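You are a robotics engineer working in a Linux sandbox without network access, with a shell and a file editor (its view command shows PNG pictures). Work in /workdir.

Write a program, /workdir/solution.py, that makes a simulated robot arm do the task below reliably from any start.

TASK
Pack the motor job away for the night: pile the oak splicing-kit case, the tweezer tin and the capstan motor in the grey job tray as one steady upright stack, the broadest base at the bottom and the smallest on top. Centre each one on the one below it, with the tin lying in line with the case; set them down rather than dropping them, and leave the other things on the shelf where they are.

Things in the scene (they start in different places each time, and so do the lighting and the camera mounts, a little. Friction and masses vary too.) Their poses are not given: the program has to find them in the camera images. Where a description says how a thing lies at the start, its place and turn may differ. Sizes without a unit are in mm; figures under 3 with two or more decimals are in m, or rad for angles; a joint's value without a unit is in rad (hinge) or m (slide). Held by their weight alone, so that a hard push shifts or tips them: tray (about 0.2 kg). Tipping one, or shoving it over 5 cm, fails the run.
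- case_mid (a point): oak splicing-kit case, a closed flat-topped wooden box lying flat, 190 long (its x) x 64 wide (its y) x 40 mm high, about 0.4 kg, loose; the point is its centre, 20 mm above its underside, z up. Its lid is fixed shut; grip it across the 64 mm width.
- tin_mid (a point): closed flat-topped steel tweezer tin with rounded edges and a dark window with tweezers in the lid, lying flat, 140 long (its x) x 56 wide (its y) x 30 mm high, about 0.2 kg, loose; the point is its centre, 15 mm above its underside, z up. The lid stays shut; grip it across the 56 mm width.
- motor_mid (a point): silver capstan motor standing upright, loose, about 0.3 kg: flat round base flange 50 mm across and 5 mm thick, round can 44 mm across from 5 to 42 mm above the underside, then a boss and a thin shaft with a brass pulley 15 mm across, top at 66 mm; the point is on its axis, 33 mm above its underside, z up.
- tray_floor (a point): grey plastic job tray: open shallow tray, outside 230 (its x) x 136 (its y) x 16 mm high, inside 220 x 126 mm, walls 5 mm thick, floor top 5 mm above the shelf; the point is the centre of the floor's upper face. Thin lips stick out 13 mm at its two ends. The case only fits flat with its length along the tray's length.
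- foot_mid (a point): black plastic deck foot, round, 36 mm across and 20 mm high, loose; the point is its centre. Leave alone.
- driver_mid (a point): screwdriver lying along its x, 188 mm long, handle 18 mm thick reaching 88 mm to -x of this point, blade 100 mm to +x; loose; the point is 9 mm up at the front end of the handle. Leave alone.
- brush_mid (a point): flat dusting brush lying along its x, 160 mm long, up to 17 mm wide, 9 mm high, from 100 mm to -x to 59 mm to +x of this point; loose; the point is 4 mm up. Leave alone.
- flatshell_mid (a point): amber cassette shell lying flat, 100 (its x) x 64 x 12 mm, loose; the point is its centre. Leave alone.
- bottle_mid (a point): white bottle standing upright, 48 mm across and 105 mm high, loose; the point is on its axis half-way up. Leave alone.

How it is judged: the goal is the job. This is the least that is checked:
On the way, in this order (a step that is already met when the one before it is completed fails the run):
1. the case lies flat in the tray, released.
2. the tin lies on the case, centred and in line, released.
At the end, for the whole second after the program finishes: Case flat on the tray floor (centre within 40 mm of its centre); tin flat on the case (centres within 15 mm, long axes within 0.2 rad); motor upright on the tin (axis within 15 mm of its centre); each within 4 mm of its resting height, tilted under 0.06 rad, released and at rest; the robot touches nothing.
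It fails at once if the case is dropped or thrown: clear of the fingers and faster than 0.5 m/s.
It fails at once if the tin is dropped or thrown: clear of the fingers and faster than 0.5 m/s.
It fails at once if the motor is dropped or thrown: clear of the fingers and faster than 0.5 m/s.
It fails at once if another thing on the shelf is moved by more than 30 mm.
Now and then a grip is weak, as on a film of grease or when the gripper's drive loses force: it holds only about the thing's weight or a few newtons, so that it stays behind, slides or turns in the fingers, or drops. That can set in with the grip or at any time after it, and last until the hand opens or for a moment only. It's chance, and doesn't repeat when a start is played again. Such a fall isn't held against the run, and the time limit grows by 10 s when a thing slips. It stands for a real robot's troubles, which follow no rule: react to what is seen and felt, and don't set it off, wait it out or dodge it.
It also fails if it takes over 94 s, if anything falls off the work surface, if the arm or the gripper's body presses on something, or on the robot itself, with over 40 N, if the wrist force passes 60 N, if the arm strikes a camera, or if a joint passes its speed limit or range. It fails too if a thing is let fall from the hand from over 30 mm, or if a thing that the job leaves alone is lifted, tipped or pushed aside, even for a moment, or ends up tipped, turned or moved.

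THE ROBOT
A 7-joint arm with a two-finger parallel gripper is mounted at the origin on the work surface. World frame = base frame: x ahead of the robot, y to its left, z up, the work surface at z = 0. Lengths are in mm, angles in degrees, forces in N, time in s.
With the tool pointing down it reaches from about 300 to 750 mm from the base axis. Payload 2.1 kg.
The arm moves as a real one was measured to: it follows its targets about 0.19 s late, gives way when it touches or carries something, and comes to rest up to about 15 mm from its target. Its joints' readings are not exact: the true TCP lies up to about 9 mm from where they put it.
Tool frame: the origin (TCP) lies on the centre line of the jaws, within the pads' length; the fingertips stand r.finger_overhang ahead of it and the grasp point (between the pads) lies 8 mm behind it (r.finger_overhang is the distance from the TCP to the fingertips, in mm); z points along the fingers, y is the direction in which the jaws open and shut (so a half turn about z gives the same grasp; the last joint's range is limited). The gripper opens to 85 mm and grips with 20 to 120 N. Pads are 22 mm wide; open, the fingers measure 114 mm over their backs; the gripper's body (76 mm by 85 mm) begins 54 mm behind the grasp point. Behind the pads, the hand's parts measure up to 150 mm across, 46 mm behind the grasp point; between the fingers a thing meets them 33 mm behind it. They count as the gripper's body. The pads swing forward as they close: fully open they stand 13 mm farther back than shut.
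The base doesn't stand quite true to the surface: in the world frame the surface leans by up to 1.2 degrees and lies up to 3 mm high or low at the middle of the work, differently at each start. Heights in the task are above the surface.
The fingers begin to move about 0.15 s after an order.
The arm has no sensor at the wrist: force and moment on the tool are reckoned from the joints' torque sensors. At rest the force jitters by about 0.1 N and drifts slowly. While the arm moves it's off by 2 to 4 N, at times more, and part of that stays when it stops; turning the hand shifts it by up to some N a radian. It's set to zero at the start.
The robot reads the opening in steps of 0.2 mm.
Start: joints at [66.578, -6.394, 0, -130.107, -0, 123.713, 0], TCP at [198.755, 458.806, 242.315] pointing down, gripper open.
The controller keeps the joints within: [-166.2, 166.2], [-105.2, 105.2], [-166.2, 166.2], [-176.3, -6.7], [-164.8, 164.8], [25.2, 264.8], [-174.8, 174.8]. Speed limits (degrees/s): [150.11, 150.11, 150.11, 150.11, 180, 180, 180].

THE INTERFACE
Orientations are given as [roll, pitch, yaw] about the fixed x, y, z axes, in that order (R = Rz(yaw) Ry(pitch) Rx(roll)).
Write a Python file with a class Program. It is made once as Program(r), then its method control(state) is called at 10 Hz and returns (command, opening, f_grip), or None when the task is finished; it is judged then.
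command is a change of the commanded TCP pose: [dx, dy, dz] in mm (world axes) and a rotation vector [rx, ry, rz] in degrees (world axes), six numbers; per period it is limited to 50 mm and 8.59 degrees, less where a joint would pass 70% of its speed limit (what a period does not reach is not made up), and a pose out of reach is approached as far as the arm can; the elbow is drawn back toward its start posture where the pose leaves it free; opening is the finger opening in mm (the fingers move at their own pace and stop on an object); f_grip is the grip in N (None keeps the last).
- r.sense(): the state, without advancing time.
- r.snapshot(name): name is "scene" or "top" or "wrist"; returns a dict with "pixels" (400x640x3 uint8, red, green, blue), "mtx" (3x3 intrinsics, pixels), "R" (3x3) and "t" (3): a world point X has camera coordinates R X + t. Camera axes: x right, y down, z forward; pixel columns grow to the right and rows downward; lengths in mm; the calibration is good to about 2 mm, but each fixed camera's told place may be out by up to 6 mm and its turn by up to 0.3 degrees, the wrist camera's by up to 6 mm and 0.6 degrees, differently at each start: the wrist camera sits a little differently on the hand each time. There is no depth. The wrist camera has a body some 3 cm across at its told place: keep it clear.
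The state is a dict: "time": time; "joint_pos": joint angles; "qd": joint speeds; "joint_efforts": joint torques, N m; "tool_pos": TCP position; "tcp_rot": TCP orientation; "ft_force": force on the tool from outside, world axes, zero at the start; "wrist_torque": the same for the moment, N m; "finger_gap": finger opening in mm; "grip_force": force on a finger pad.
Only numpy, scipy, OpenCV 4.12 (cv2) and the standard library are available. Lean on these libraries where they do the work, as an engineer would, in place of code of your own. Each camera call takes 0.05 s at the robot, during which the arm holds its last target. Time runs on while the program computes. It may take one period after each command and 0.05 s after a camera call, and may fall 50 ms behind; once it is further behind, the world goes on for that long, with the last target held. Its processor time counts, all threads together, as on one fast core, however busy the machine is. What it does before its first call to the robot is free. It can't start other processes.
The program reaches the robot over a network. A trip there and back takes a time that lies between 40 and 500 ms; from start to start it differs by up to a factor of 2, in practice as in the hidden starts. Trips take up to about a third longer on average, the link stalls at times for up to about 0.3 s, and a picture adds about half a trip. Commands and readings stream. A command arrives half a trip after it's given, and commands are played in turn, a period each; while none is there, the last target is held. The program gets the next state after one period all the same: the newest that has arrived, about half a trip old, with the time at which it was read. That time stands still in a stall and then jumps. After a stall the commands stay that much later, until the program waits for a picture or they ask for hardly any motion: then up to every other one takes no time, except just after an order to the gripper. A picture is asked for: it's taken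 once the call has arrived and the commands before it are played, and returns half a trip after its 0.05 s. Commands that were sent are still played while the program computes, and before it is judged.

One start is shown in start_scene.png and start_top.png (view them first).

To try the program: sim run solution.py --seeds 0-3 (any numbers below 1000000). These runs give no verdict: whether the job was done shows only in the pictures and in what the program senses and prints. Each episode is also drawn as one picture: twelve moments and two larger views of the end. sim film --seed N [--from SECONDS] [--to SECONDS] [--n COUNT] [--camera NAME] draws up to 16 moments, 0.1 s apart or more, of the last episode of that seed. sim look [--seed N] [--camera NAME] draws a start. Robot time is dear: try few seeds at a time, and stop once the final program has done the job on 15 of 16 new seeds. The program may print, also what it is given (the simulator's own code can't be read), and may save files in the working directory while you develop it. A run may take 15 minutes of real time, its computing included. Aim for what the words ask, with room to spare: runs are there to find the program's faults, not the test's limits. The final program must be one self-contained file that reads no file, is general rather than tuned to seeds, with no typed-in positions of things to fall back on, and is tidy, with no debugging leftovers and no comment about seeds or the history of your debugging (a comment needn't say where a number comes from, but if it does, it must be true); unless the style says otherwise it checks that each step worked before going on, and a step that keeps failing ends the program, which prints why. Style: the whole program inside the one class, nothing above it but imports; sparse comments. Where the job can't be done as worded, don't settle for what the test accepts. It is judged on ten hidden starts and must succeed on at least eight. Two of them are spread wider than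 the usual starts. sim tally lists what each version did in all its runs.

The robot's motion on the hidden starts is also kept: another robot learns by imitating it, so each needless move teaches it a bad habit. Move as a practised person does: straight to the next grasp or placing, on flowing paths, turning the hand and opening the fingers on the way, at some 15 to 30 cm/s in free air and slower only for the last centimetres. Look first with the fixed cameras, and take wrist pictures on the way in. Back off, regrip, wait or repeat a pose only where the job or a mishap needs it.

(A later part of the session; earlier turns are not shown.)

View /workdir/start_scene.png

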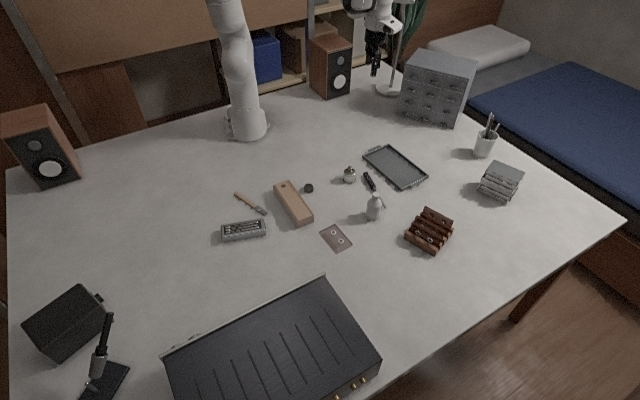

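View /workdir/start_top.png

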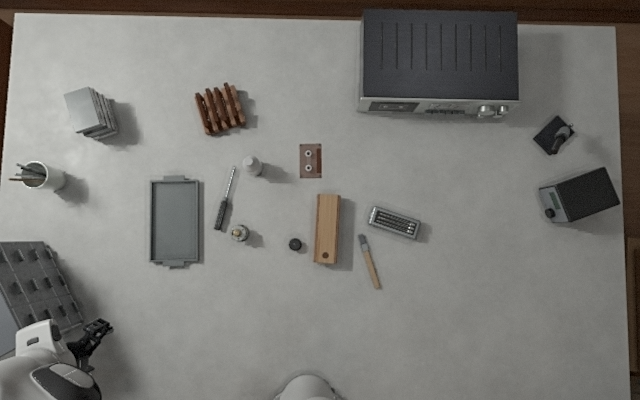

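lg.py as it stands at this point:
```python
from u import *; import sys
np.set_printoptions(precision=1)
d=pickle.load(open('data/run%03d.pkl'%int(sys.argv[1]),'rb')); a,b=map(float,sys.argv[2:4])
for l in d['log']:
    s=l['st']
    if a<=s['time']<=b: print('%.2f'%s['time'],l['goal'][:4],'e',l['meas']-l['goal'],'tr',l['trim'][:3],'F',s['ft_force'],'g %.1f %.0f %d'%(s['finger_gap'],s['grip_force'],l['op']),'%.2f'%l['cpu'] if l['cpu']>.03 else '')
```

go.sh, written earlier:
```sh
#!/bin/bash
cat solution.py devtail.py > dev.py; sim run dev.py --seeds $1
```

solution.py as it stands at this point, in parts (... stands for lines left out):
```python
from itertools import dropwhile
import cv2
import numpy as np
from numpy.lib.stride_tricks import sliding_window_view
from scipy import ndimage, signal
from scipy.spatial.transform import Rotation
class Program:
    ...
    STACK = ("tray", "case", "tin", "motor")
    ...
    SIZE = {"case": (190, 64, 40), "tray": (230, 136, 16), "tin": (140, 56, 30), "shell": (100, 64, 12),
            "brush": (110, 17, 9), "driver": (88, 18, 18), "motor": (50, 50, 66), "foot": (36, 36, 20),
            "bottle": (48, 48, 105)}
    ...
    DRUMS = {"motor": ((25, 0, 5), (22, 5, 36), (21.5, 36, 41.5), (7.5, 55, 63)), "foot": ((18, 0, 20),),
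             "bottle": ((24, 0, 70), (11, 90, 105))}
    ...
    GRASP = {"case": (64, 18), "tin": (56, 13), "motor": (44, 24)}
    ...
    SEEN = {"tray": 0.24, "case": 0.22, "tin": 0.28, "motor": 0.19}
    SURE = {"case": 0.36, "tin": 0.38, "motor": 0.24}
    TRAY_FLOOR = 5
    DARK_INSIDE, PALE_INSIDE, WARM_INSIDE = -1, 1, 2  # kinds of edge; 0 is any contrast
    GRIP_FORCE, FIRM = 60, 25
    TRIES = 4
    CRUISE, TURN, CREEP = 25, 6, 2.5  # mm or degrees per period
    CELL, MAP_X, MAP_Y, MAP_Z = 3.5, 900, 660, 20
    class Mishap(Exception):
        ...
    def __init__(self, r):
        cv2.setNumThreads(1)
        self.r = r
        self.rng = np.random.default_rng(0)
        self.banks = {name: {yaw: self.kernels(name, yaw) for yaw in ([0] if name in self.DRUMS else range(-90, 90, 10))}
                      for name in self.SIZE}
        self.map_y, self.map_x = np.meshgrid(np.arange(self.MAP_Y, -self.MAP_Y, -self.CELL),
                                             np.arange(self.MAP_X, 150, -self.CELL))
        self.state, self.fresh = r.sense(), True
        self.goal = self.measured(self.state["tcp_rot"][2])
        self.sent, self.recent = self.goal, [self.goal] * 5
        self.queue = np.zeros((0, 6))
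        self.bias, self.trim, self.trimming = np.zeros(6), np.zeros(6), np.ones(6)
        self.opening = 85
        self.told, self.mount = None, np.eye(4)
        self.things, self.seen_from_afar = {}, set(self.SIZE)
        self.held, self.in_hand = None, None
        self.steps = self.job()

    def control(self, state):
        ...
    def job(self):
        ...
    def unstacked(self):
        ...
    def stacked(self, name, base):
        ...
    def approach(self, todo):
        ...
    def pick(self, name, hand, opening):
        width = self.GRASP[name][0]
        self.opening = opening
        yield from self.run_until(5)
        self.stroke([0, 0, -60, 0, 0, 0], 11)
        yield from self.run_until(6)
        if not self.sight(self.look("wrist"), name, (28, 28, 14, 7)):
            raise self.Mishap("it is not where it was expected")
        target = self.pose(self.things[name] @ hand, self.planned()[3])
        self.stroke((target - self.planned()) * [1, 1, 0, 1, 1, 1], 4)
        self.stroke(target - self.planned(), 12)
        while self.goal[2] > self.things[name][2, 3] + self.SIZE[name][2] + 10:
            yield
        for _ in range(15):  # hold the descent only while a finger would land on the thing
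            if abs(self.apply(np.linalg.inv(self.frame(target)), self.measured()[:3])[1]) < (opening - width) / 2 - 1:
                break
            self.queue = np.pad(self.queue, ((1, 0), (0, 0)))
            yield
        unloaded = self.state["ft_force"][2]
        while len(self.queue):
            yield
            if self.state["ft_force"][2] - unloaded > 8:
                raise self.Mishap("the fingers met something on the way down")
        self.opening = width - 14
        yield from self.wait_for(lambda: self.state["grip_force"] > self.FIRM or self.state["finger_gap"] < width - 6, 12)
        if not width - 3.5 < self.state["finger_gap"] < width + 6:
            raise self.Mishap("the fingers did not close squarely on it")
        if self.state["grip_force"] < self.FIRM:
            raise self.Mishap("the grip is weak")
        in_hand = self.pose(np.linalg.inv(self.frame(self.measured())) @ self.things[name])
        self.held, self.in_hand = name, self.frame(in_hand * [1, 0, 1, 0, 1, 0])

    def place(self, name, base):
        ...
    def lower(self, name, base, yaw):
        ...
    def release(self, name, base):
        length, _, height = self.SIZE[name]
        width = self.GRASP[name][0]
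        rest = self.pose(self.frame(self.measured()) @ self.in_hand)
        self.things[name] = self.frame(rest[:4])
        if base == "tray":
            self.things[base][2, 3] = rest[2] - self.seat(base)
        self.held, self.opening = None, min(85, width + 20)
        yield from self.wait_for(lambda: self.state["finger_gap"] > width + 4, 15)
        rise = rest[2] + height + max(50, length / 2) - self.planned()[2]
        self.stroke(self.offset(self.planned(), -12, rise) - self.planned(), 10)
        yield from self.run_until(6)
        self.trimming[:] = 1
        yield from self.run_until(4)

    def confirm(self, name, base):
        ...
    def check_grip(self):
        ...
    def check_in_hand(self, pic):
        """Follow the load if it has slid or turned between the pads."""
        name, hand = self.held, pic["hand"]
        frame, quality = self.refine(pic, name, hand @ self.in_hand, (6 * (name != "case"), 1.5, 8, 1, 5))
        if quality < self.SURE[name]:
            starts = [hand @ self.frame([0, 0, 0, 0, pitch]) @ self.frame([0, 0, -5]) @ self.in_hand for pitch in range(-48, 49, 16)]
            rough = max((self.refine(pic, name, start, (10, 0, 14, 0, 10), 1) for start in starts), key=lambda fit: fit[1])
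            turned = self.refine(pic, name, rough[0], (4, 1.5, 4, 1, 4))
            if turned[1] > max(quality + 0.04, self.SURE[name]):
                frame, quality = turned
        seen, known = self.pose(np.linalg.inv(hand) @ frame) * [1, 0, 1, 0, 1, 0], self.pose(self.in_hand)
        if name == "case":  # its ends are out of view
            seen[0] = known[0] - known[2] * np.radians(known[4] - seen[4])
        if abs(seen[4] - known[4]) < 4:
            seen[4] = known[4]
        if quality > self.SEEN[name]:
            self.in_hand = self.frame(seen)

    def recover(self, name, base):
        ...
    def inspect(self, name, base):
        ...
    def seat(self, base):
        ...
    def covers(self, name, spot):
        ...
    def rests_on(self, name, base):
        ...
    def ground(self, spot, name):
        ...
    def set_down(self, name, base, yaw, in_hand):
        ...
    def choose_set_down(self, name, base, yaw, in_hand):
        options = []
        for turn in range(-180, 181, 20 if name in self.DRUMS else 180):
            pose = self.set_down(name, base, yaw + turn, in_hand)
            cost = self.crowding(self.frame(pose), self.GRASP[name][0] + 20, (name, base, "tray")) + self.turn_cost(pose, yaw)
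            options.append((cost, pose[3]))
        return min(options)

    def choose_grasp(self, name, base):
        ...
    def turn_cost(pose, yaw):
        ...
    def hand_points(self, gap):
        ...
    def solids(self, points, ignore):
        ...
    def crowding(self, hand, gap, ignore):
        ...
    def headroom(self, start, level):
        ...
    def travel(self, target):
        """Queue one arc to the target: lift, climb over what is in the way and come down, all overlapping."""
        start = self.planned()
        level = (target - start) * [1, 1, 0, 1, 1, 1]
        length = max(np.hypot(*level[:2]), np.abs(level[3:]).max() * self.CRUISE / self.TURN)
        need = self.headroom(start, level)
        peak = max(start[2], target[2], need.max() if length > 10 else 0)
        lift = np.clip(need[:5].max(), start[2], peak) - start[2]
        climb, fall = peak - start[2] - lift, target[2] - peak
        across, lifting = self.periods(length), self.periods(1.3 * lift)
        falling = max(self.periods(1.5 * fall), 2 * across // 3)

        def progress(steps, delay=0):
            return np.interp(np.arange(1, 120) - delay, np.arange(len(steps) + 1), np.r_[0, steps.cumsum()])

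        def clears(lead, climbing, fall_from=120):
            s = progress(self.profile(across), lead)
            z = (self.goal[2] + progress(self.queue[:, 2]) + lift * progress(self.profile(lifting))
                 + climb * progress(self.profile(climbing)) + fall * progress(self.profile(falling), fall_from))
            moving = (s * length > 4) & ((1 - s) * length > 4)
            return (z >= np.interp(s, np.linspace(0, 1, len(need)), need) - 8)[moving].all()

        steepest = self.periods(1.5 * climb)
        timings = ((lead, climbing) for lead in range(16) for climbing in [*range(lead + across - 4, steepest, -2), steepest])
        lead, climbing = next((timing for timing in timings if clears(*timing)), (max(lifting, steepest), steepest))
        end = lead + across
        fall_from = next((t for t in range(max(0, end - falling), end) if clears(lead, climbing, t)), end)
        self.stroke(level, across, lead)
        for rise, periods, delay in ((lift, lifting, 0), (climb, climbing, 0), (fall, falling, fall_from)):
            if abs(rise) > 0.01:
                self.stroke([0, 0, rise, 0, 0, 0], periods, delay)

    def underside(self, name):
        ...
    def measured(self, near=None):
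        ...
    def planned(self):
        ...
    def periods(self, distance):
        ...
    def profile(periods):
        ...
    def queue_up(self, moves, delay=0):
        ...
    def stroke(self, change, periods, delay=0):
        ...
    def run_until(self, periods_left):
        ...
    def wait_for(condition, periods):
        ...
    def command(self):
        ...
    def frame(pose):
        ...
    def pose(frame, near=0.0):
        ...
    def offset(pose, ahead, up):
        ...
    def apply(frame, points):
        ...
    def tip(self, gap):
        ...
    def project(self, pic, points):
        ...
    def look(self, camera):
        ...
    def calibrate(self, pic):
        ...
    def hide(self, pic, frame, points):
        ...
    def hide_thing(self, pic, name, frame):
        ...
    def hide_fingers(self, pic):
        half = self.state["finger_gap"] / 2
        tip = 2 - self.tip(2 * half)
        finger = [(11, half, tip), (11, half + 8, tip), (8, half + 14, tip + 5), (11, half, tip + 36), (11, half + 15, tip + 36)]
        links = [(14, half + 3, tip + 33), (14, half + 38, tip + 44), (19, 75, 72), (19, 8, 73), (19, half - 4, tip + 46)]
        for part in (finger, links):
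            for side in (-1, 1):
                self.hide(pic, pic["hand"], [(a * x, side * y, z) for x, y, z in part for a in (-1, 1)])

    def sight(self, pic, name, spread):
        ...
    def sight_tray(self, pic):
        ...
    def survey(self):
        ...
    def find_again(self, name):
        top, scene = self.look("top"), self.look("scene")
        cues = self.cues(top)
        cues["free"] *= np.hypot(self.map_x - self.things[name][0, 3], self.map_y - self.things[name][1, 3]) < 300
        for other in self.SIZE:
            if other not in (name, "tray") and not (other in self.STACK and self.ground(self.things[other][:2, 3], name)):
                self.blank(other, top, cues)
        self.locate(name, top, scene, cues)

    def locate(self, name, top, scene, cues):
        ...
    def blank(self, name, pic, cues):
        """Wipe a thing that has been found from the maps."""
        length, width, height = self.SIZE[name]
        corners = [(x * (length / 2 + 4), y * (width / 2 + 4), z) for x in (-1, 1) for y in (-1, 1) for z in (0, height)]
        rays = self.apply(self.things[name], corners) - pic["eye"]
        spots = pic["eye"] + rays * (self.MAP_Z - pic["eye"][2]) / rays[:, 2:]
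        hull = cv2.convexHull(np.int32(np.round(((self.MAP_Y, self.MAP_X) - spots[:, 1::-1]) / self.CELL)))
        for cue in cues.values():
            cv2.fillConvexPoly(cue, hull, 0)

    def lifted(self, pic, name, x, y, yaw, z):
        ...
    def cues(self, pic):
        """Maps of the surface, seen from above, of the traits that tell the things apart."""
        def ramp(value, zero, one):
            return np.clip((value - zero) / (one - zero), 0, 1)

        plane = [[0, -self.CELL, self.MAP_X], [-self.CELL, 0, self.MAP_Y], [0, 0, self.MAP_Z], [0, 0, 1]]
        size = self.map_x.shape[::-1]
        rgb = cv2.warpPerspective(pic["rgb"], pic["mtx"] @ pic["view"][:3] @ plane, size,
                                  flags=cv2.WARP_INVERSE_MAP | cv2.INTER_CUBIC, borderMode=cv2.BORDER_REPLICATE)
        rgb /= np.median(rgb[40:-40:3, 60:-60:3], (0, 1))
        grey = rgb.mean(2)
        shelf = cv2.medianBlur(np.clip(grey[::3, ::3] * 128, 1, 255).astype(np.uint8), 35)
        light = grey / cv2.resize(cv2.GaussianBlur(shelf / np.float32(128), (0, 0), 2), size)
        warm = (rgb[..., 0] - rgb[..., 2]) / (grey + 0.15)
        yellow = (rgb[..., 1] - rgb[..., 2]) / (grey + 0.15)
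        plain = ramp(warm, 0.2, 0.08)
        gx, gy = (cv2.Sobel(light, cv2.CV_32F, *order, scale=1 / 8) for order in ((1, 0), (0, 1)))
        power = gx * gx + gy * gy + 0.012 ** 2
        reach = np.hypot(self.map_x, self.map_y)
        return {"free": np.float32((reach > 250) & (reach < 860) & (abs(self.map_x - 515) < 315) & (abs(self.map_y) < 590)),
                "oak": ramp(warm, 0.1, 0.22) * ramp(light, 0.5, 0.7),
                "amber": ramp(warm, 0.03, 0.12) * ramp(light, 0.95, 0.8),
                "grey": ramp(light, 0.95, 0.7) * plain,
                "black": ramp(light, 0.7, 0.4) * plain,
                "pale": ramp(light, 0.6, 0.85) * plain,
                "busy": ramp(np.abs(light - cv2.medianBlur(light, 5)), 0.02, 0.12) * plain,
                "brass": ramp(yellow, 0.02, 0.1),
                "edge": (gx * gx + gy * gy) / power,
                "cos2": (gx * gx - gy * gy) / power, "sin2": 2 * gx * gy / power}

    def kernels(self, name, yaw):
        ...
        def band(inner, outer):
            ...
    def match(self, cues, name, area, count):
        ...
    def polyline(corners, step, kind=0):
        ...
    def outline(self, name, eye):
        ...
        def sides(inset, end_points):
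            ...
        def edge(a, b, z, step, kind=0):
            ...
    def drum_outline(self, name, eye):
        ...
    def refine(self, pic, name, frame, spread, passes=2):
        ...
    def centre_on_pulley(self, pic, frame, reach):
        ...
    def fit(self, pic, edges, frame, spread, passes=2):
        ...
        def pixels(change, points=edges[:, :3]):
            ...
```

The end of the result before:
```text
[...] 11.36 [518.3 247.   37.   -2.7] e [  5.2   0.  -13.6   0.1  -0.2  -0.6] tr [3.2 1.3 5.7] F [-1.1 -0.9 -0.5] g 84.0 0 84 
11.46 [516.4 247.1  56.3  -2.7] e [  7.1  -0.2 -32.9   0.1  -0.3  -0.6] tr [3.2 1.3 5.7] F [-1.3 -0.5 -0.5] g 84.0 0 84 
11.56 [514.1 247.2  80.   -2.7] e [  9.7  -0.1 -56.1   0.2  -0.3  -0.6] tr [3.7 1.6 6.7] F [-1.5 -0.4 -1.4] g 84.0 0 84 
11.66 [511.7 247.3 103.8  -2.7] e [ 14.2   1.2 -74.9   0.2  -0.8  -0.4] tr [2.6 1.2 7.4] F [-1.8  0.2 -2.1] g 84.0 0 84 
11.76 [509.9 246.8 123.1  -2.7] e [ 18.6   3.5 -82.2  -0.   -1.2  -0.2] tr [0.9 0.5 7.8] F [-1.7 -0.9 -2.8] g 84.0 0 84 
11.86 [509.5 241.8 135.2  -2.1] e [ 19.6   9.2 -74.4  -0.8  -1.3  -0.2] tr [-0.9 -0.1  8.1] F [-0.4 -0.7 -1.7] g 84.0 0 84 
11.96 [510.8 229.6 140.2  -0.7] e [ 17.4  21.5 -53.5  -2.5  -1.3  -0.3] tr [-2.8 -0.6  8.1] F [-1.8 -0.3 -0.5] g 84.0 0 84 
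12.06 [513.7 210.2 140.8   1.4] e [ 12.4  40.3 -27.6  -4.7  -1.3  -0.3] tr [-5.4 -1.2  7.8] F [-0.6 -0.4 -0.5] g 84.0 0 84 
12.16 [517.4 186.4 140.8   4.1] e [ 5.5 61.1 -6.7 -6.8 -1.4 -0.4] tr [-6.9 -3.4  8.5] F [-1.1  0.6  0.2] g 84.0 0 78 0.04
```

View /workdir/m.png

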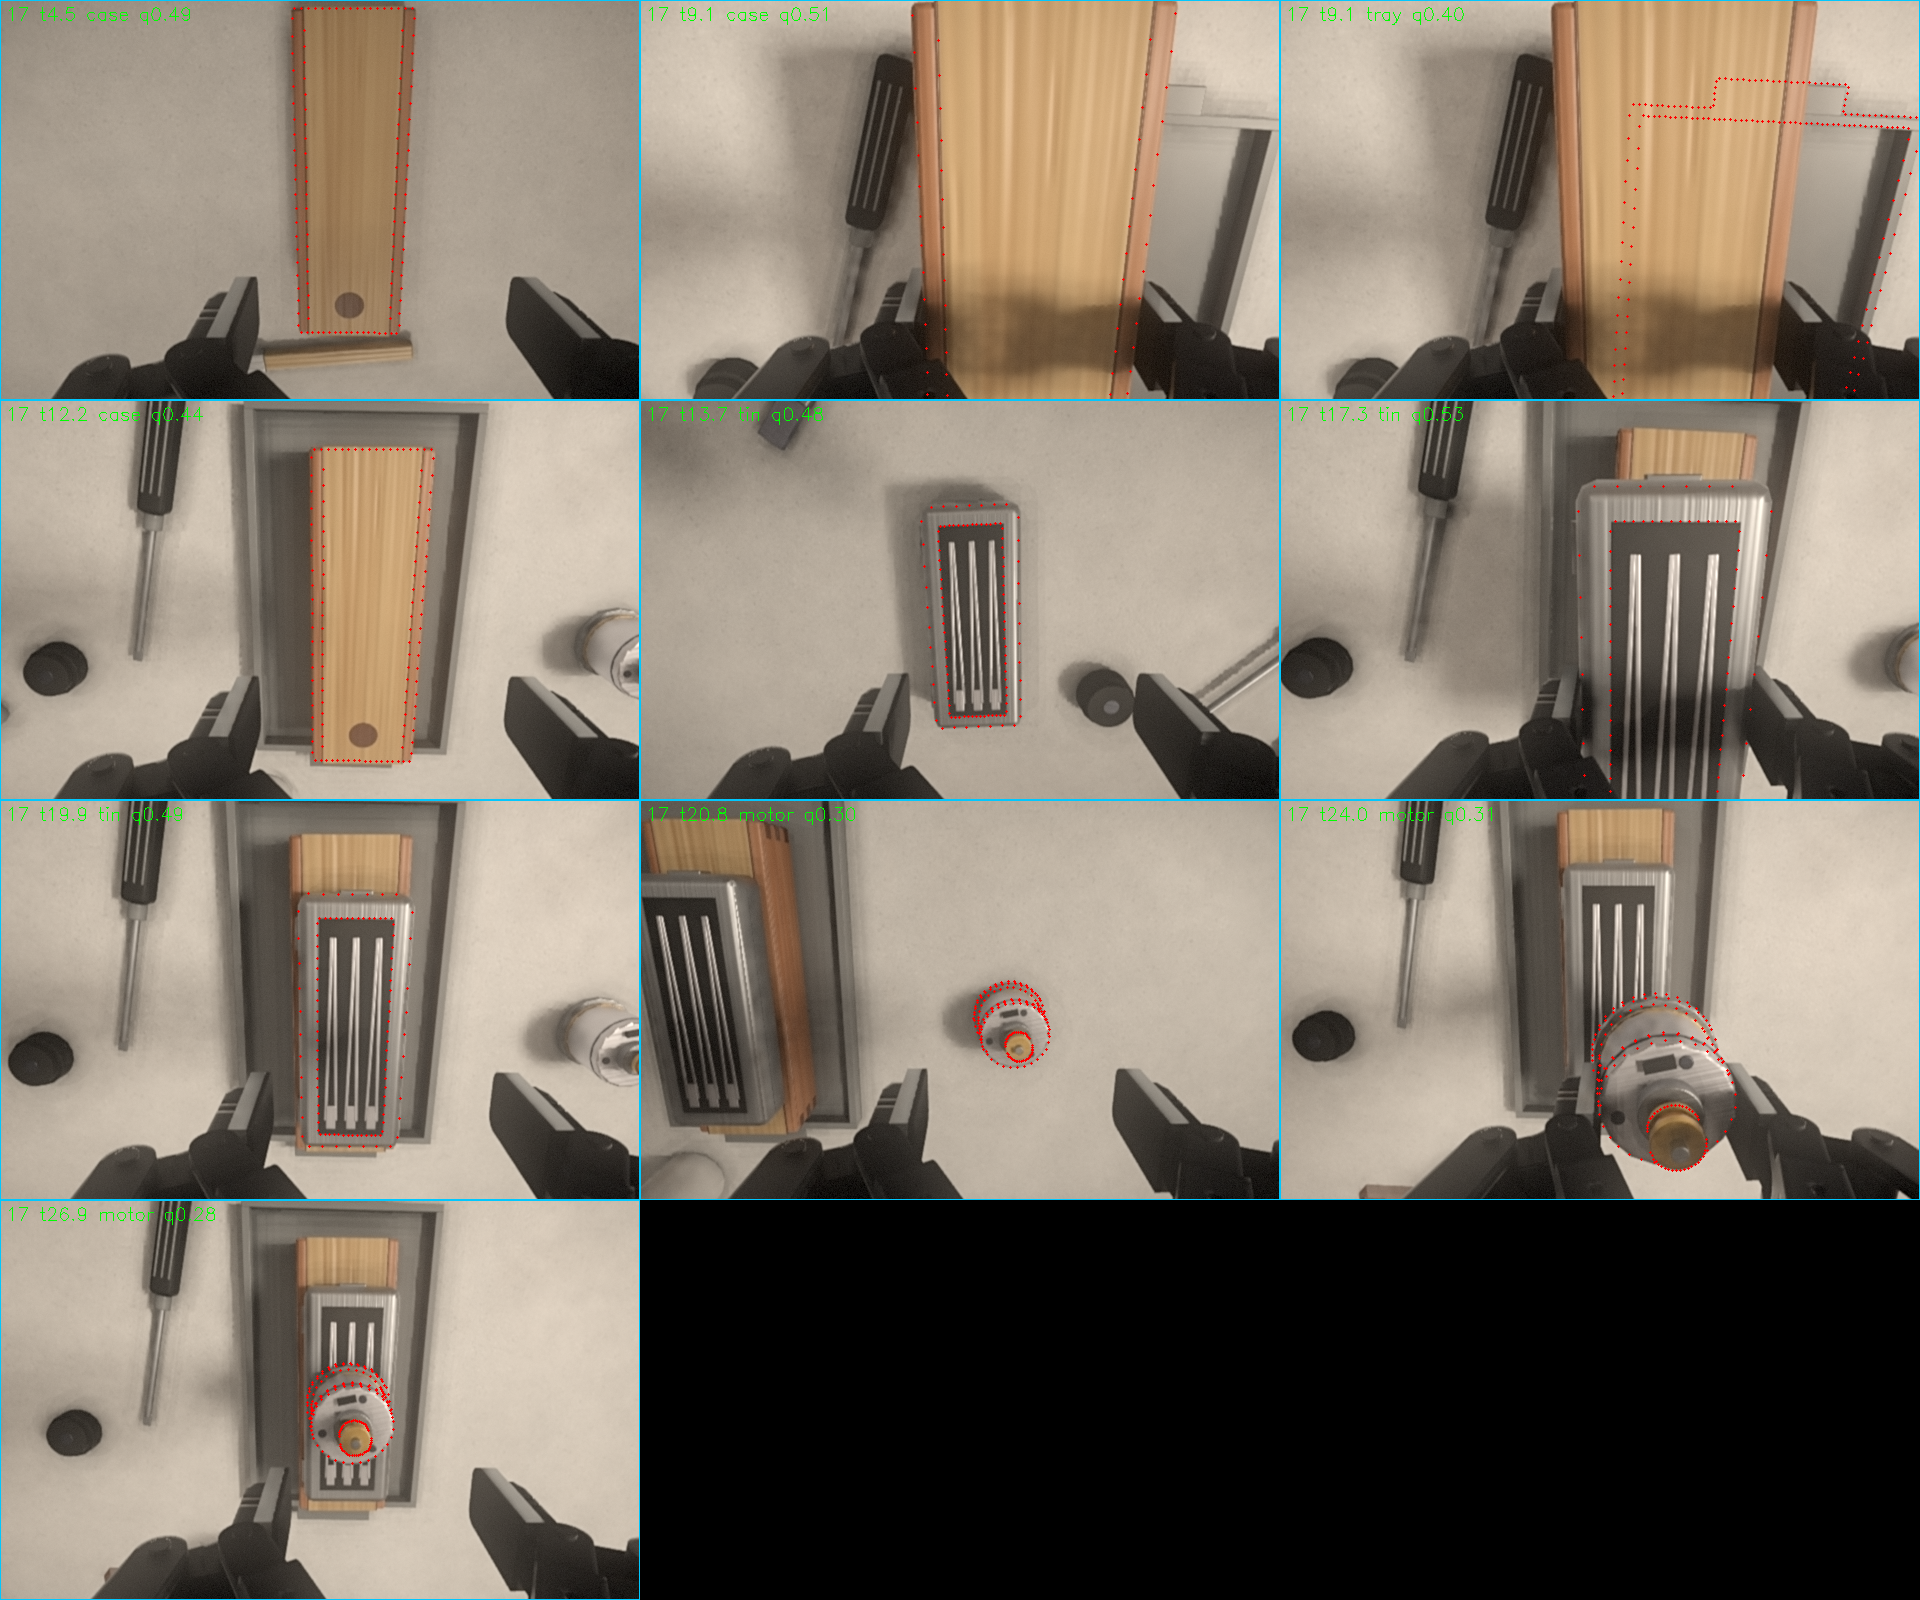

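```bash
cd /workdir && cp solution.py backup_pre_tidy.py && python3 - <<'E'
s=open('solution.py').read()
def rep(a,b):
    global s
    assert s.count(a)==1,a
    s=s.replace(a,b)
rep('''        self.banks = {name: {yaw: self.kernels(name, yaw) for yaw in ([0] if name in self.DRUMS else range(-90, 90, 10))}
                      for name in self.SIZE}''','''        self.banks = {name: {yaw: self.kernels(name, yaw)
                             for yaw in ([0] if name in self.DRUMS else range(-90, 90, 10))} for name in self.SIZE}''')
rep('''        yield from self.wait_for(lambda: self.state["grip_force"] > self.FIRM or self.state["finger_gap"] < width - 6, 12)''',
'''        yield from self.wait_for(
            lambda: self.state["grip_force"] > self.FIRM or self.state["finger_gap"] < width - 6, 12)''')
rep('''            starts = [hand @ self.frame([0, 0, 0, 0, pitch]) @ self.frame([0, 0, -5]) @ self.in_hand for pitch in range(-48, 49, 16)]
            rough = max((self.refine(pic, name, start, (10, 0, 14, 0, 10), 1) for start in starts), key=lambda fit: fit[1])
''','''            sunk = self.frame([0, 0, -5]) @ self.in_hand
            starts = [hand @ self.frame([0, 0, 0, 0, pitch]) @ sunk for pitch in range(-48, 49, 16)]
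            fits = [self.refine(pic, name, start, (10, 0, 14, 0, 10), 1) for start in starts]
            rough = max(fits, key=lambda fit: fit[1])
''')
rep('''            cost = self.crowding(self.frame(pose), self.GRASP[name][0] + 20, (name, base, "tray")) + self.turn_cost(pose, yaw)
            options.append((cost, pose[3]))''','''            crowding = self.crowding(self.frame(pose), self.GRASP[name][0] + 20, (name, base, "tray"))
            options.append((crowding + self.turn_cost(pose, yaw), pose[3]))''')
rep('''        timings = ((lead, climbing) for lead in range(16) for climbing in [*range(lead + across - 4, steepest, -2), steepest])''',
'''        timings = ((lead, climbing) for lead in range(16)
                   for climbing in [*range(lead + across - 4, steepest, -2), steepest])''')
rep('''(11, half, tip + 36), (11, half + 15, tip + 36)]''','''(11, half, tip + 36),
                  (11, half + 15, tip + 36)]''')
rep('''(19, 8, 73), (19, half - 4, tip + 46)]''','''(19, 8, 73),
                 (19, half - 4, tip + 46)]''')
rep('''            if other not in (name, "tray") and not (other in self.STACK and self.ground(self.things[other][:2, 3], name)):
''','''            in_stack = other in self.STACK and self.ground(self.things[other][:2, 3], name) > 0
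            if other not in (name, "tray") and not in_stack:
''')
rep('''        corners = [(x * (length / 2 + 4), y * (width / 2 + 4), z) for x in (-1, 1) for y in (-1, 1) for z in (0, height)]''',
'''        corners = [(x * (length / 2 + 4), y * (width / 2 + 4), z)
                   for x in (-1, 1) for y in (-1, 1) for z in (0, height)]''')
rep('''        return {"free": np.float32((reach > 250) & (reach < 860) & (abs(self.map_x - 515) < 315) & (abs(self.map_y) < 590)),''',
'''        work_area = (reach > 250) & (reach < 860) & (abs(self.map_x - 515) < 315) & (abs(self.map_y) < 590)
        return {"free": np.float32(work_area),''')
rep("self.ground(self.things[other][:2, 3], name) > 0","self.ground(self.things[other][:2, 3], name) != 0")
open('solution.py','w').write(s)
E
awk 'length>120{print NR": "length}' solution.py; python3 -m pyflakes solution.py 2>/dev/null; python3 -c "import solution"; sim run solution.py --seeds 200-203
```

```text
seed 200: ran (26.28 s, 0.37 s of it while the program computed)
  peaks (forces smoothed over 0.04 s; joint_speed as a share of its limit): {'wrist_N': 11.09, 'joint_speed': 0.29}
  printed:
    Stack complete.
seed 201: ran (30.66 s, 0.32 s of it while the program computed)
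  peaks (forces smoothed over 0.04 s; joint_speed as a share of its limit): {'wrist_N': 37.98, 'joint_speed': 0.62}
  printed:
    The tray is unclear in the wrist picture; going by the top camera.
    Stack complete.
seed 202: ran (32.44 s, 0.24 s of it while the program computed)
  peaks (forces smoothed over 0.04 s; joint_speed as a share of its limit): {'wrist_N': 9.49, 'joint_speed': 0.28}
  printed:
    Stack complete.
seed 203: ran (27.79 s, 0.3 s of it while the program computed)
  peaks (forces smoothed over 0.04 s; joint_speed as a share of its limit): {'wrist_N': 14.58, 'joint_speed': 0.31}
  printed:
    Stack complete.
seed 200 drawn, picture: /workdir/pics/film_50_200.png
seed 201 drawn, picture: /workdir/pics/film_50_201.png
seed 202 drawn, picture: /workdir/pics/film_50_202.png
seed 203 drawn, picture: /workdir/pics/film_50_203.png
4 run
```

View /workdir/pics/film_50_201.png

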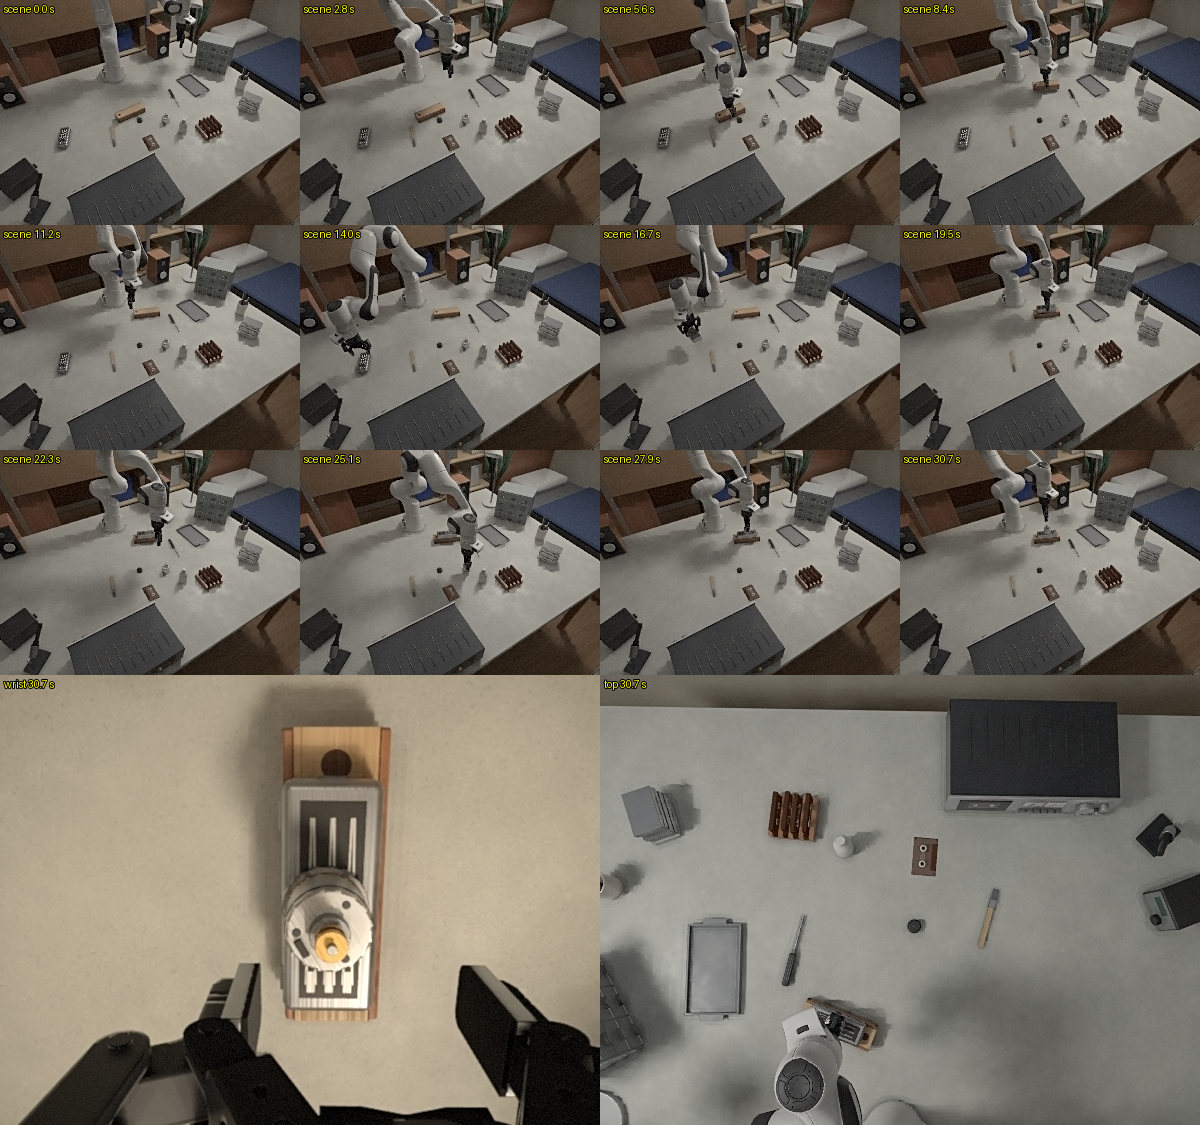

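```bash
cd /workdir && ls; ls data | head -80; cat t1.py u.py; cat grab.py; sim look --help; sim look --seed 201 --camera top
```

```bash
cd /workdir && ./go.sh 201
```

```text
backup_pre_tidy.py
data
det.py
dev.py
devtail.py
droptest.py
ed.py
fault.py
go.sh
gof.sh
grab.py
lg.py
m.png
m2.png
per.py
pics
probe.py
refit.py
show.py
solution.py
sp.py
start_scene.png
start_top.png
t1.py
t2.py
t3.py
t4.py
t5.py
t6.py
t7.py
u.py
g00.pkl
g01.pkl
g02.pkl
g03.pkl
g04.pkl
g05.pkl
g06.pkl
g07.pkl
g08.pkl
g09.pkl
g10.pkl
g11.pkl
g12.pkl
g13.pkl
g14.pkl
g15.pkl
g16.pkl
g17.pkl
g18.pkl
g19.pkl
g20.pkl
g21.pkl
g22.pkl
g23.pkl
probe0.pkl
run000.pkl
run001.pkl
run002.pkl
run003.pkl
run004.pkl
run005.pkl
run006.pkl
run007.pkl
run008.pkl
run009.pkl
run010.pkl
run011.pkl
run012.pkl
run013.pkl
run014.pkl
run015.pkl
run016.pkl
run017.pkl
run018.pkl
run019.pkl
run020.pkl
from u import *; from solution import Program; import time,types,sys
o=[]
for i in range(24):
    d=G(i); P=Program(types.SimpleNamespace(finger_overhang=11,sense=lambda:d['st'],snapshot=lambda n:d[n]))
    t=time.time(); P.survey(); t1=time.time(); g=[P.choose_grasp(n,b) for b,n in zip(P.STACK,P.STACK[1:])]
    print(i,'%.2f %.2f'%(t1-t,time.time()-t1),P.pose(P.mount)[:4],[(a[:3,3].round().tolist(),b,round(c)) for a,b,c in g])
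    pic=P.look('top'); im=None
    for n,F in P.things.items(): im=draw(P,pic,P.outline(n,P.apply(np.linalg.inv(F),pic['eye']))[::2],F,im,2,(255,0,0) if n=='bottle' else (0,0,255))
    o.append(cv2.resize(im[160:640,260:1060],None,fx=.6,fy=.6,interpolation=cv2.INTER_AREA))
cv2.imwrite('m.png',grid(o,4))
import cv2,numpy as np,pickle
np.set_printoptions(precision=2,suppress=True,linewidth=170)
def G(i): return pickle.load(open('/workdir/data/g%02d.pkl'%i,'rb'))
def ortho(p,z,s=1.,x1=800,y1=500,w=1000,h=520):
    A=np.array([[0,-s,x1],[-s,0,y1],[0,0,z],[0,0,1.]])
    H=p['mtx']@np.c_[p['R'],p['t']]@A
    return cv2.warpPerspective(p['pixels'],H,(int(w/s),int(h/s)),flags=cv2.WARP_INVERSE_MAP|cv2.INTER_CUBIC)
def grid(im,n):
    im=list(im)
    while len(im)%n: im.append(im[0]*0)
    return np.vstack([np.hstack(im[i:i+n]) for i in range(0,len(im),n)])
def draw(P,pic,edges,pose,im=None,k=1,col=(0,0,255)):
    if im is None: im=cv2.resize(pic['rgb'][...,::-1].astype('u1'),None,fx=k,fy=k,interpolation=cv2.INTER_CUBIC)
    for u in P.project(pic,P.apply(pose,edges[:,:3])): cv2.circle(im,tuple(np.round((u+.5)*k-.5).astype(int).tolist()),1,col,-1)
    return im
import pickle, glob
class Program:
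    def __init__(s,r):
        d={n:r.snapshot(n) for n in('top','scene','wrist')}; d['st']=r.sense()
        pickle.dump(d,open('data/g%02d.pkl'%len(glob.glob('data/g*')),'wb')); print(d['st']['time'])
    def control(s,st): return None
usage: sim look [-h] [--seed SEED] [--camera CAMERA]

options:
  -h, --help       show this help message and exit
  --seed SEED
  --camera CAMERA
picture: /workdir/pics/look_7.png
```

```text
seed 201: ran (30.64 s, 0.2 s of it while the program computed)
  peaks (forces smoothed over 0.04 s; joint_speed as a share of its limit): {'wrist_N': 26.62, 'joint_speed': 0.62}
  printed:
    3.5 see case q0.50 [429.5 -79.5  -6.3  90.7] d [-6.1 -0.6 -6.3  0.5  0.   0. ]
    6.9 inhand q0.60 0.60 [  0.5   0.  -21.6   0.    0.1   0. ] [  0.5   0.1 -20.9  -0.    0.7  -0. ]
    6.9 see tray q0.03 [251.4 140.6   0.   69.9] d [-0. -0.  0.  0.  0.  0.]
    The tray is unclear in the wrist picture; going by the top camera.
    10.4 see case q0.51 [263.8 140.9  -4.6  69.3] d [ 1.9 -5.7 -0.8 -0.9  0.   0. ]
       STACKED case [  4.5 -11.5   4.2  -0.6]
    13.2 see tin q0.50 [ 407.  -503.   -12.6  -22. ] d [  1.3 -10.9 -12.6   0.    0.    0. ]
    18.3 inhand q0.54 0.54 [ -1.7   0.  -18.5   0.   -0.2   0. ] [ -2.7  -0.1 -15.6  -0.    0.3   0. ]
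    20.9 see tin q0.52 [267.9 140.6  37.8  69.4] d [-0.8 -3.5  0.1 -0.   0.   0. ]
       STACKED tin [ 1.2 -4.  42.4  0. ]
    22.6 see motor q0.34 [596.8  85.2  -3.4  69.3] d [10.2 -3.9 -3.4  0.   0.   0. ]
    26.3 inhand q0.38 0.38 [ -1.5   0.  -31.7   0.   -0.3   0. ] [  0.9   0.1 -30.9   0.   -0.9  -0. ]
    29.2 see motor q0.33 [272.1 141.3  65.3  69.4] d [ 0.6 -1.8 -1.   0.   0.   0. ]
       STACKED motor [ 2.1 -3.7 27.5  0. ]
    Stack complete.
    data/run021.pkl
seed 201 drawn, picture: /workdir/pics/film_51_201.png
1 run
```

```bash
cd /workdir && python3 - <<'E'
from u import *
d=pickle.load(open('data/run021.pkl','rb'))
for l in d['log']:
    st=l['st']
    if np.linalg.norm(st['ft_force'])>7 or np.abs(st['qd']).max()>55: print('%.1f'%st['time'],l['goal'][:4],np.hypot(*l['goal'][:2]).round(),np.array(st['ft_force']),np.array(st['joint_pos']).round(),np.abs(st['qd']).max().round())
print(cv2.imread('pics/look_7.png').shape)
cv2.imwrite('m.png',np.hstack([d['shots'][0][1]['pixels'],d['shots'][1][1]['pixels']])[...,::-1])
E
python3 lg.py 21 7 10
```

View /workdir/m.png

```text
6.9 [258.75 108.95  76.24  69.9 ] 281.0 [ 0.17  0.9  -3.5 ] [  13.  -21.    4. -174.    3.  153.  -59.] 62.0
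9.0 [251.29 140.29   2.36  69.9 ] 288.0 [-5.02 -0.71 18.65] [  -9.   -4.   44. -175.   19.  171.  -54.] 22.0
9.2 [251.29 140.29  12.04  69.9 ] 288.0 [-5.21 -0.45 16.77] [ -12.   -4.   46. -174.   13.  172.  -50.] 41.0
9.3 [251.29 140.29  12.04  69.9 ] 288.0 [-6.88 -0.3  24.86] [ -14.   -4.   47. -174.   11.  173.  -48.] 9.0
10.0 [247.92 130.08 113.78  69.82] 280.0 [0.73 0.33 0.05] [  -8.   -9.   45. -174.   30.  166.  -61.] 61.0
10.1 [248.74 124.06 125.69  69.09] 278.0 [ 0.37  0.11 -1.83] [  -5.  -15.   42. -174.   32.  158.  -63.] 80.0
10.2 [251.56 111.7  130.6   67.32] 275.0 [ 0.24  0.52 -0.62] [  -3.  -22.   41. -173.   33.  151.  -63.] 76.0
10.3 [256.28  92.76 131.18  64.51] 273.0 [1.36 2.47 1.22] [  -1.  -29.   39. -173.   33.  144.  -63.] 73.0
10.4 [262.1   69.56 131.18  61.07] 271.0 [0.09 1.87 1.46] [  -1.  -36.   37. -173.   33.  139.  -63.] 56.0
19.6 [264.73 143.46  48.35  69.33] 301.0 [-2.84  0.43 10.49] [  -1.  -15.   38. -173.   27.  160.  -58.] 8.0
19.7 [264.73 143.46  48.35  69.33] 301.0 [-3.39 -0.28 14.24] [  -2.  -14.   39. -173.   26.  160.  -58.] 6.0
19.8 [264.73 143.46  48.35  69.33] 301.0 [-1.91  1.38  9.16] [  -2.  -14.   39. -173.   25.  160.  -58.] 1.0
27.8 [267.67 139.94  85.69  69.33] 302.0 [-3.73 -1.8  12.  ] [  18.  -24.   12. -173.    9.  149.  -48.] 7.0
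28.0 [267.67 139.94  92.2   69.33] 302.0 [-1.54 -0.3   7.39] [  18.  -24.   12. -173.    9.  150.  -48.] 3.0
28.1 [267.67 139.94  92.2   69.33] 302.0 [-1.65  1.04  7.42] [  18.  -24.   12. -173.    9.  150.  -48.] 0.0
(400, 640, 3)
7.11 [256.3 119.2  69.   69.9] e [ 10.9 -12.7  16.1   0.7  -0.3  -0.1] tr [-3.  -1.9  6.5] F [ 1.2  1.6 -4.6] g 62.9 71 50 
7.21 [253.9 129.4  60.   69.9] e [ 12.3 -24.2  25.3   0.1  -0.2  -0.4] tr [-4.1 -1.7  4.9] F [ 2.  -0.4 -3. ] g 62.9 71 50 
7.30 [252.2 136.6  51.3  69.9] e [ 11.3 -29.3  31.8  -0.5  -0.2  -0.3] tr [-4.6 -0.6  3.8] F [ 1.7  0.2 -4.1] g 62.9 71 50 
7.41 [251.4 139.9  45.   69.9] e [  6.8 -28.3  33.6  -0.3   0.3  -0.1] tr [-3.5  0.6  3.3] F [ 0.6 -0.6 -3.6] g 62.9 71 50 
7.51 [251.3 140.3  40.7  69.9] e [  3.5 -22.7  31.7   0.4   0.6  -0.3] tr [-2.8  2.1  3.3] F [ 0.3  0.9 -2.2] g 62.9 71 50 
7.60 [251.3 140.3  37.5  69.9] e [  0.9 -17.3  27.4   0.9   0.8  -0.5] tr [-2.2  4.4  3.3] F [ 0.8  0.2 -3. ] g 62.9 71 50 
7.71 [251.3 140.3  34.9  69.9] e [ -2.3 -12.   20.4   1.1   0.9  -0.5] tr [-0.8  6.5  3.3] F [ 0.4  1.  -4.1] g 62.9 71 50 
7.81 [251.3 140.3  32.4  69.9] e [-4.4 -8.7 15.5  1.   0.8 -0.2] tr [0.7 7.9 3.3] F [ 0.4  1.4 -4.4] g 62.9 71 50 
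7.91 [251.3 140.3  29.9  69.9] e [-4.4 -6.2 12.7  0.7  0.5  0.2] tr [1.6 8.2 3.3] F [-0.7  1.5 -2.9] g 62.9 71 50 
8.01 [251.3 140.3  27.4  69.9] e [-3.  -3.8 11.8  0.2  0.2  0.4] tr [1.6 7.7 3.3] F [ 0.6  0.8 -4.3] g 62.9 71 50 
8.11 [251.3 140.3  24.9  69.9] e [-1.  -1.5 11.8 -0.2 -0.1  0.5] tr [0.8 6.8 3.3] F [ 1.1 -0.7 -3.9] g 62.9 71 50 
8.21 [251.3 140.3  22.4  69.9] e [ 0.6  0.  12.  -0.4 -0.3  0.5] tr [-0.1  5.8  3.3] F [ 0.5  0.8 -2.9] g 62.9 71 50 
8.30 [251.3 140.3  19.9  69.9] e [ 1.2  0.5 12.3 -0.4 -0.3  0.4] tr [-0.8  5.3  3.3] F [ 0.4  0.6 -2.8] g 62.9 71 50 
8.40 [251.3 140.3  17.4  69.9] e [ 1.1  0.4 12.4 -0.3 -0.2  0.3] tr [-1.   5.2  3.3] F [ 0.6  0.9 -2.8] g 62.9 71 50 
8.50 [251.3 140.3  14.9  69.9] e [ 0.9  0.4 12.6 -0.1 -0.1  0.2] tr [-1.1  5.1  3.3] F [ 0.5  0.1 -3. ] g 62.9 71 50 
8.61 [251.3 140.3  12.4  69.9] e [ 0.8  0.2 12.7  0.   0.1  0.2] tr [-1.2  5.1  3.3] F [ 0.3  0.9 -3.6] g 62.9 71 50 
8.71 [251.3 140.3   9.9  69.9] e [ 0.8  0.1 13.   0.1  0.1  0.1] tr [-1.3  5.1  3.3] F [-0.   0.8 -3.1] g 62.9 71 50 
8.80 [251.3 140.3   7.4  69.9] e [ 1.   0.1 13.4  0.1  0.1  0.1] tr [-1.5  5.2  3.3] F [-0.4  0.4 -3.6] g 62.9 71 50 
8.91 [251.3 140.3   4.9  69.9] e [ 1.3  0.  13.4  0.   0.1  0. ] tr [-1.8  5.2  3.3] F [ 0.1  0.4 -3.8] g 62.9 71 50 
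9.01 [251.3 140.3   2.4  69.9] e [ 2.7  0.1 14.2  0.2 -0.  -0.2] tr [-2.8  5.1  3.3] F [-5.  -0.7 18.7] g 62.9 74 50 
9.10 [251.3 140.3  12.   69.9] e [ 6.1  0.5  5.   0.3 -0.1 -0.8] tr [-1.7  3.1  3.3] F [-1.8  0.3  6.7] g 62.9 72 84 
9.20 [251.3 140.3  12.   69.9] e [ 9.   0.8  5.3  0.5 -0.  -1.5] tr [-1.7  3.1  3.3] F [-5.2 -0.5 16.8] g 62.9 73 84 
9.31 [251.3 140.3  12.   69.9] e [11.4  0.9  5.6  0.4  0.  -2. ] tr [-1.7  3.1  3.3] F [-6.9 -0.3 24.9] g 62.9 74 84 
9.40 [251.3 140.2  12.6  69.9] e [10.3  0.7  4.4 -0.3 -0.2 -1.7] tr [-1.7  3.1  3.3] F [1.  1.5 1. ] g 73.3 0 84 
9.50 [251.1 139.8  17.5  69.9] e [ 9.5  1.  -1.1 -0.6 -0.4 -1.4] tr [-1.7  3.1  3.3] F [1.3 0.8 1. ] g 83.8 0 84 
9.61 [250.7 138.6  29.5  69.9] e [  9.3   2.  -13.4  -0.7  -0.4  -1.2] tr [-1.7  3.1  3.3] F [1.5 0.7 1.6] g 84.0 0 84 
9.71 [250.  136.9  48.4  69.9] e [ 10.1   3.2 -32.3  -0.9  -0.5  -1.1] tr [-1.7  3.1  3.3] F [2.1 0.5 0.7] g 84.0 0 84 
9.81 [249.2 134.7  71.6  69.9] e [  9.4   4.4 -55.5  -1.2  -0.7  -0.7] tr [-5.1  4.8  5.4] F [ 0.7  1.3 -0.2] g 84.0 0 84 
9.91 [248.4 132.5  94.9  69.9] e [  6.5   4.5 -76.   -1.4  -0.4   0.2] tr [-5.   5.8  6.7] F [ 1.2  0.7 -1.6] g 84.0 0 84 
10.00 [247.9 130.1 113.8  69.8] e [  4.6   5.3 -86.8  -1.4   0.    1.1] tr [-4.4  6.1  7.3] F [0.7 0.3 0. ] g 84.0 0 84
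```

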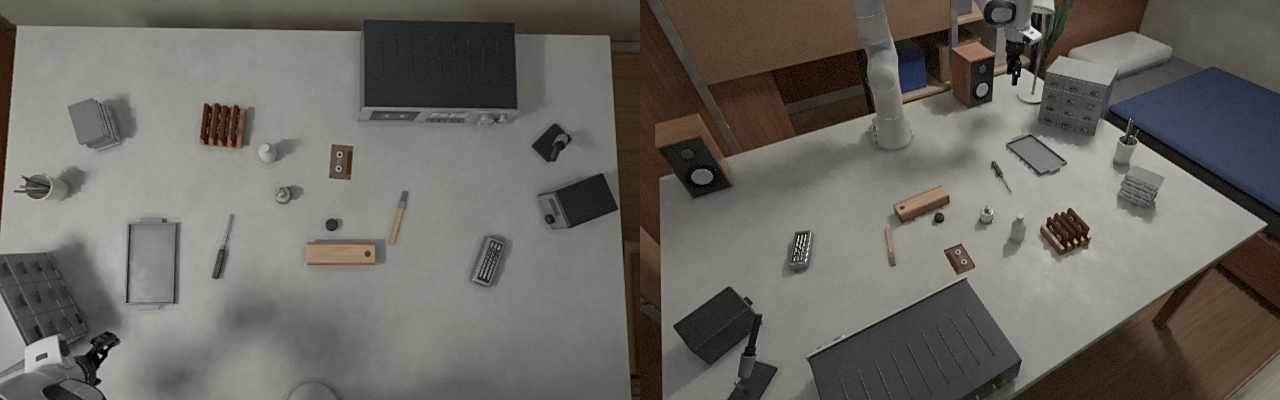

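```bash
cd /workdir && mkdir -p looks && time (for s in $(seq 1000 1009); do p=$(sim look --seed $s --camera top | awk '{print $2}'); cp $p looks/top_$s.png; done); python3 - <<'E'
from u import *
import glob
from scipy.spatial.transform import Rotation as Ro
d=pickle.load(open('data/run021.pkl','rb'))
a=cv2.imread('pics/look_7.png')[...,::-1].astype(float); b=d['shots'][0][1]['pixels']
print(np.abs(a-b).mean())
for c in('top','scene'):
  e=np.array([np.r_[-G(i)[c]['R'].T@G(i)[c]['t'],Ro.from_matrix(G(i)[c]['R']@G(0)[c]['R'].T).as_rotvec(degrees=True),G(i)[c]['mtx'][0,0]] for i in range(24)]); print(e.mean(0),e.std(0))
E
```

```text
1.73658203125
[ 459.42   -4.09 1219.28    0.51   -0.49    0.71  422.13] [18.59 15.9   9.31  0.95  1.14  0.97  0.  ]
[1275.4  -435.78  940.88   -0.49    0.35   -0.59  370.17] [14.08 16.98 15.12  0.99  0.99  1.3   0.  ]

real	0m55.140s
user	0m0.663s
sys	0m0.235s
```

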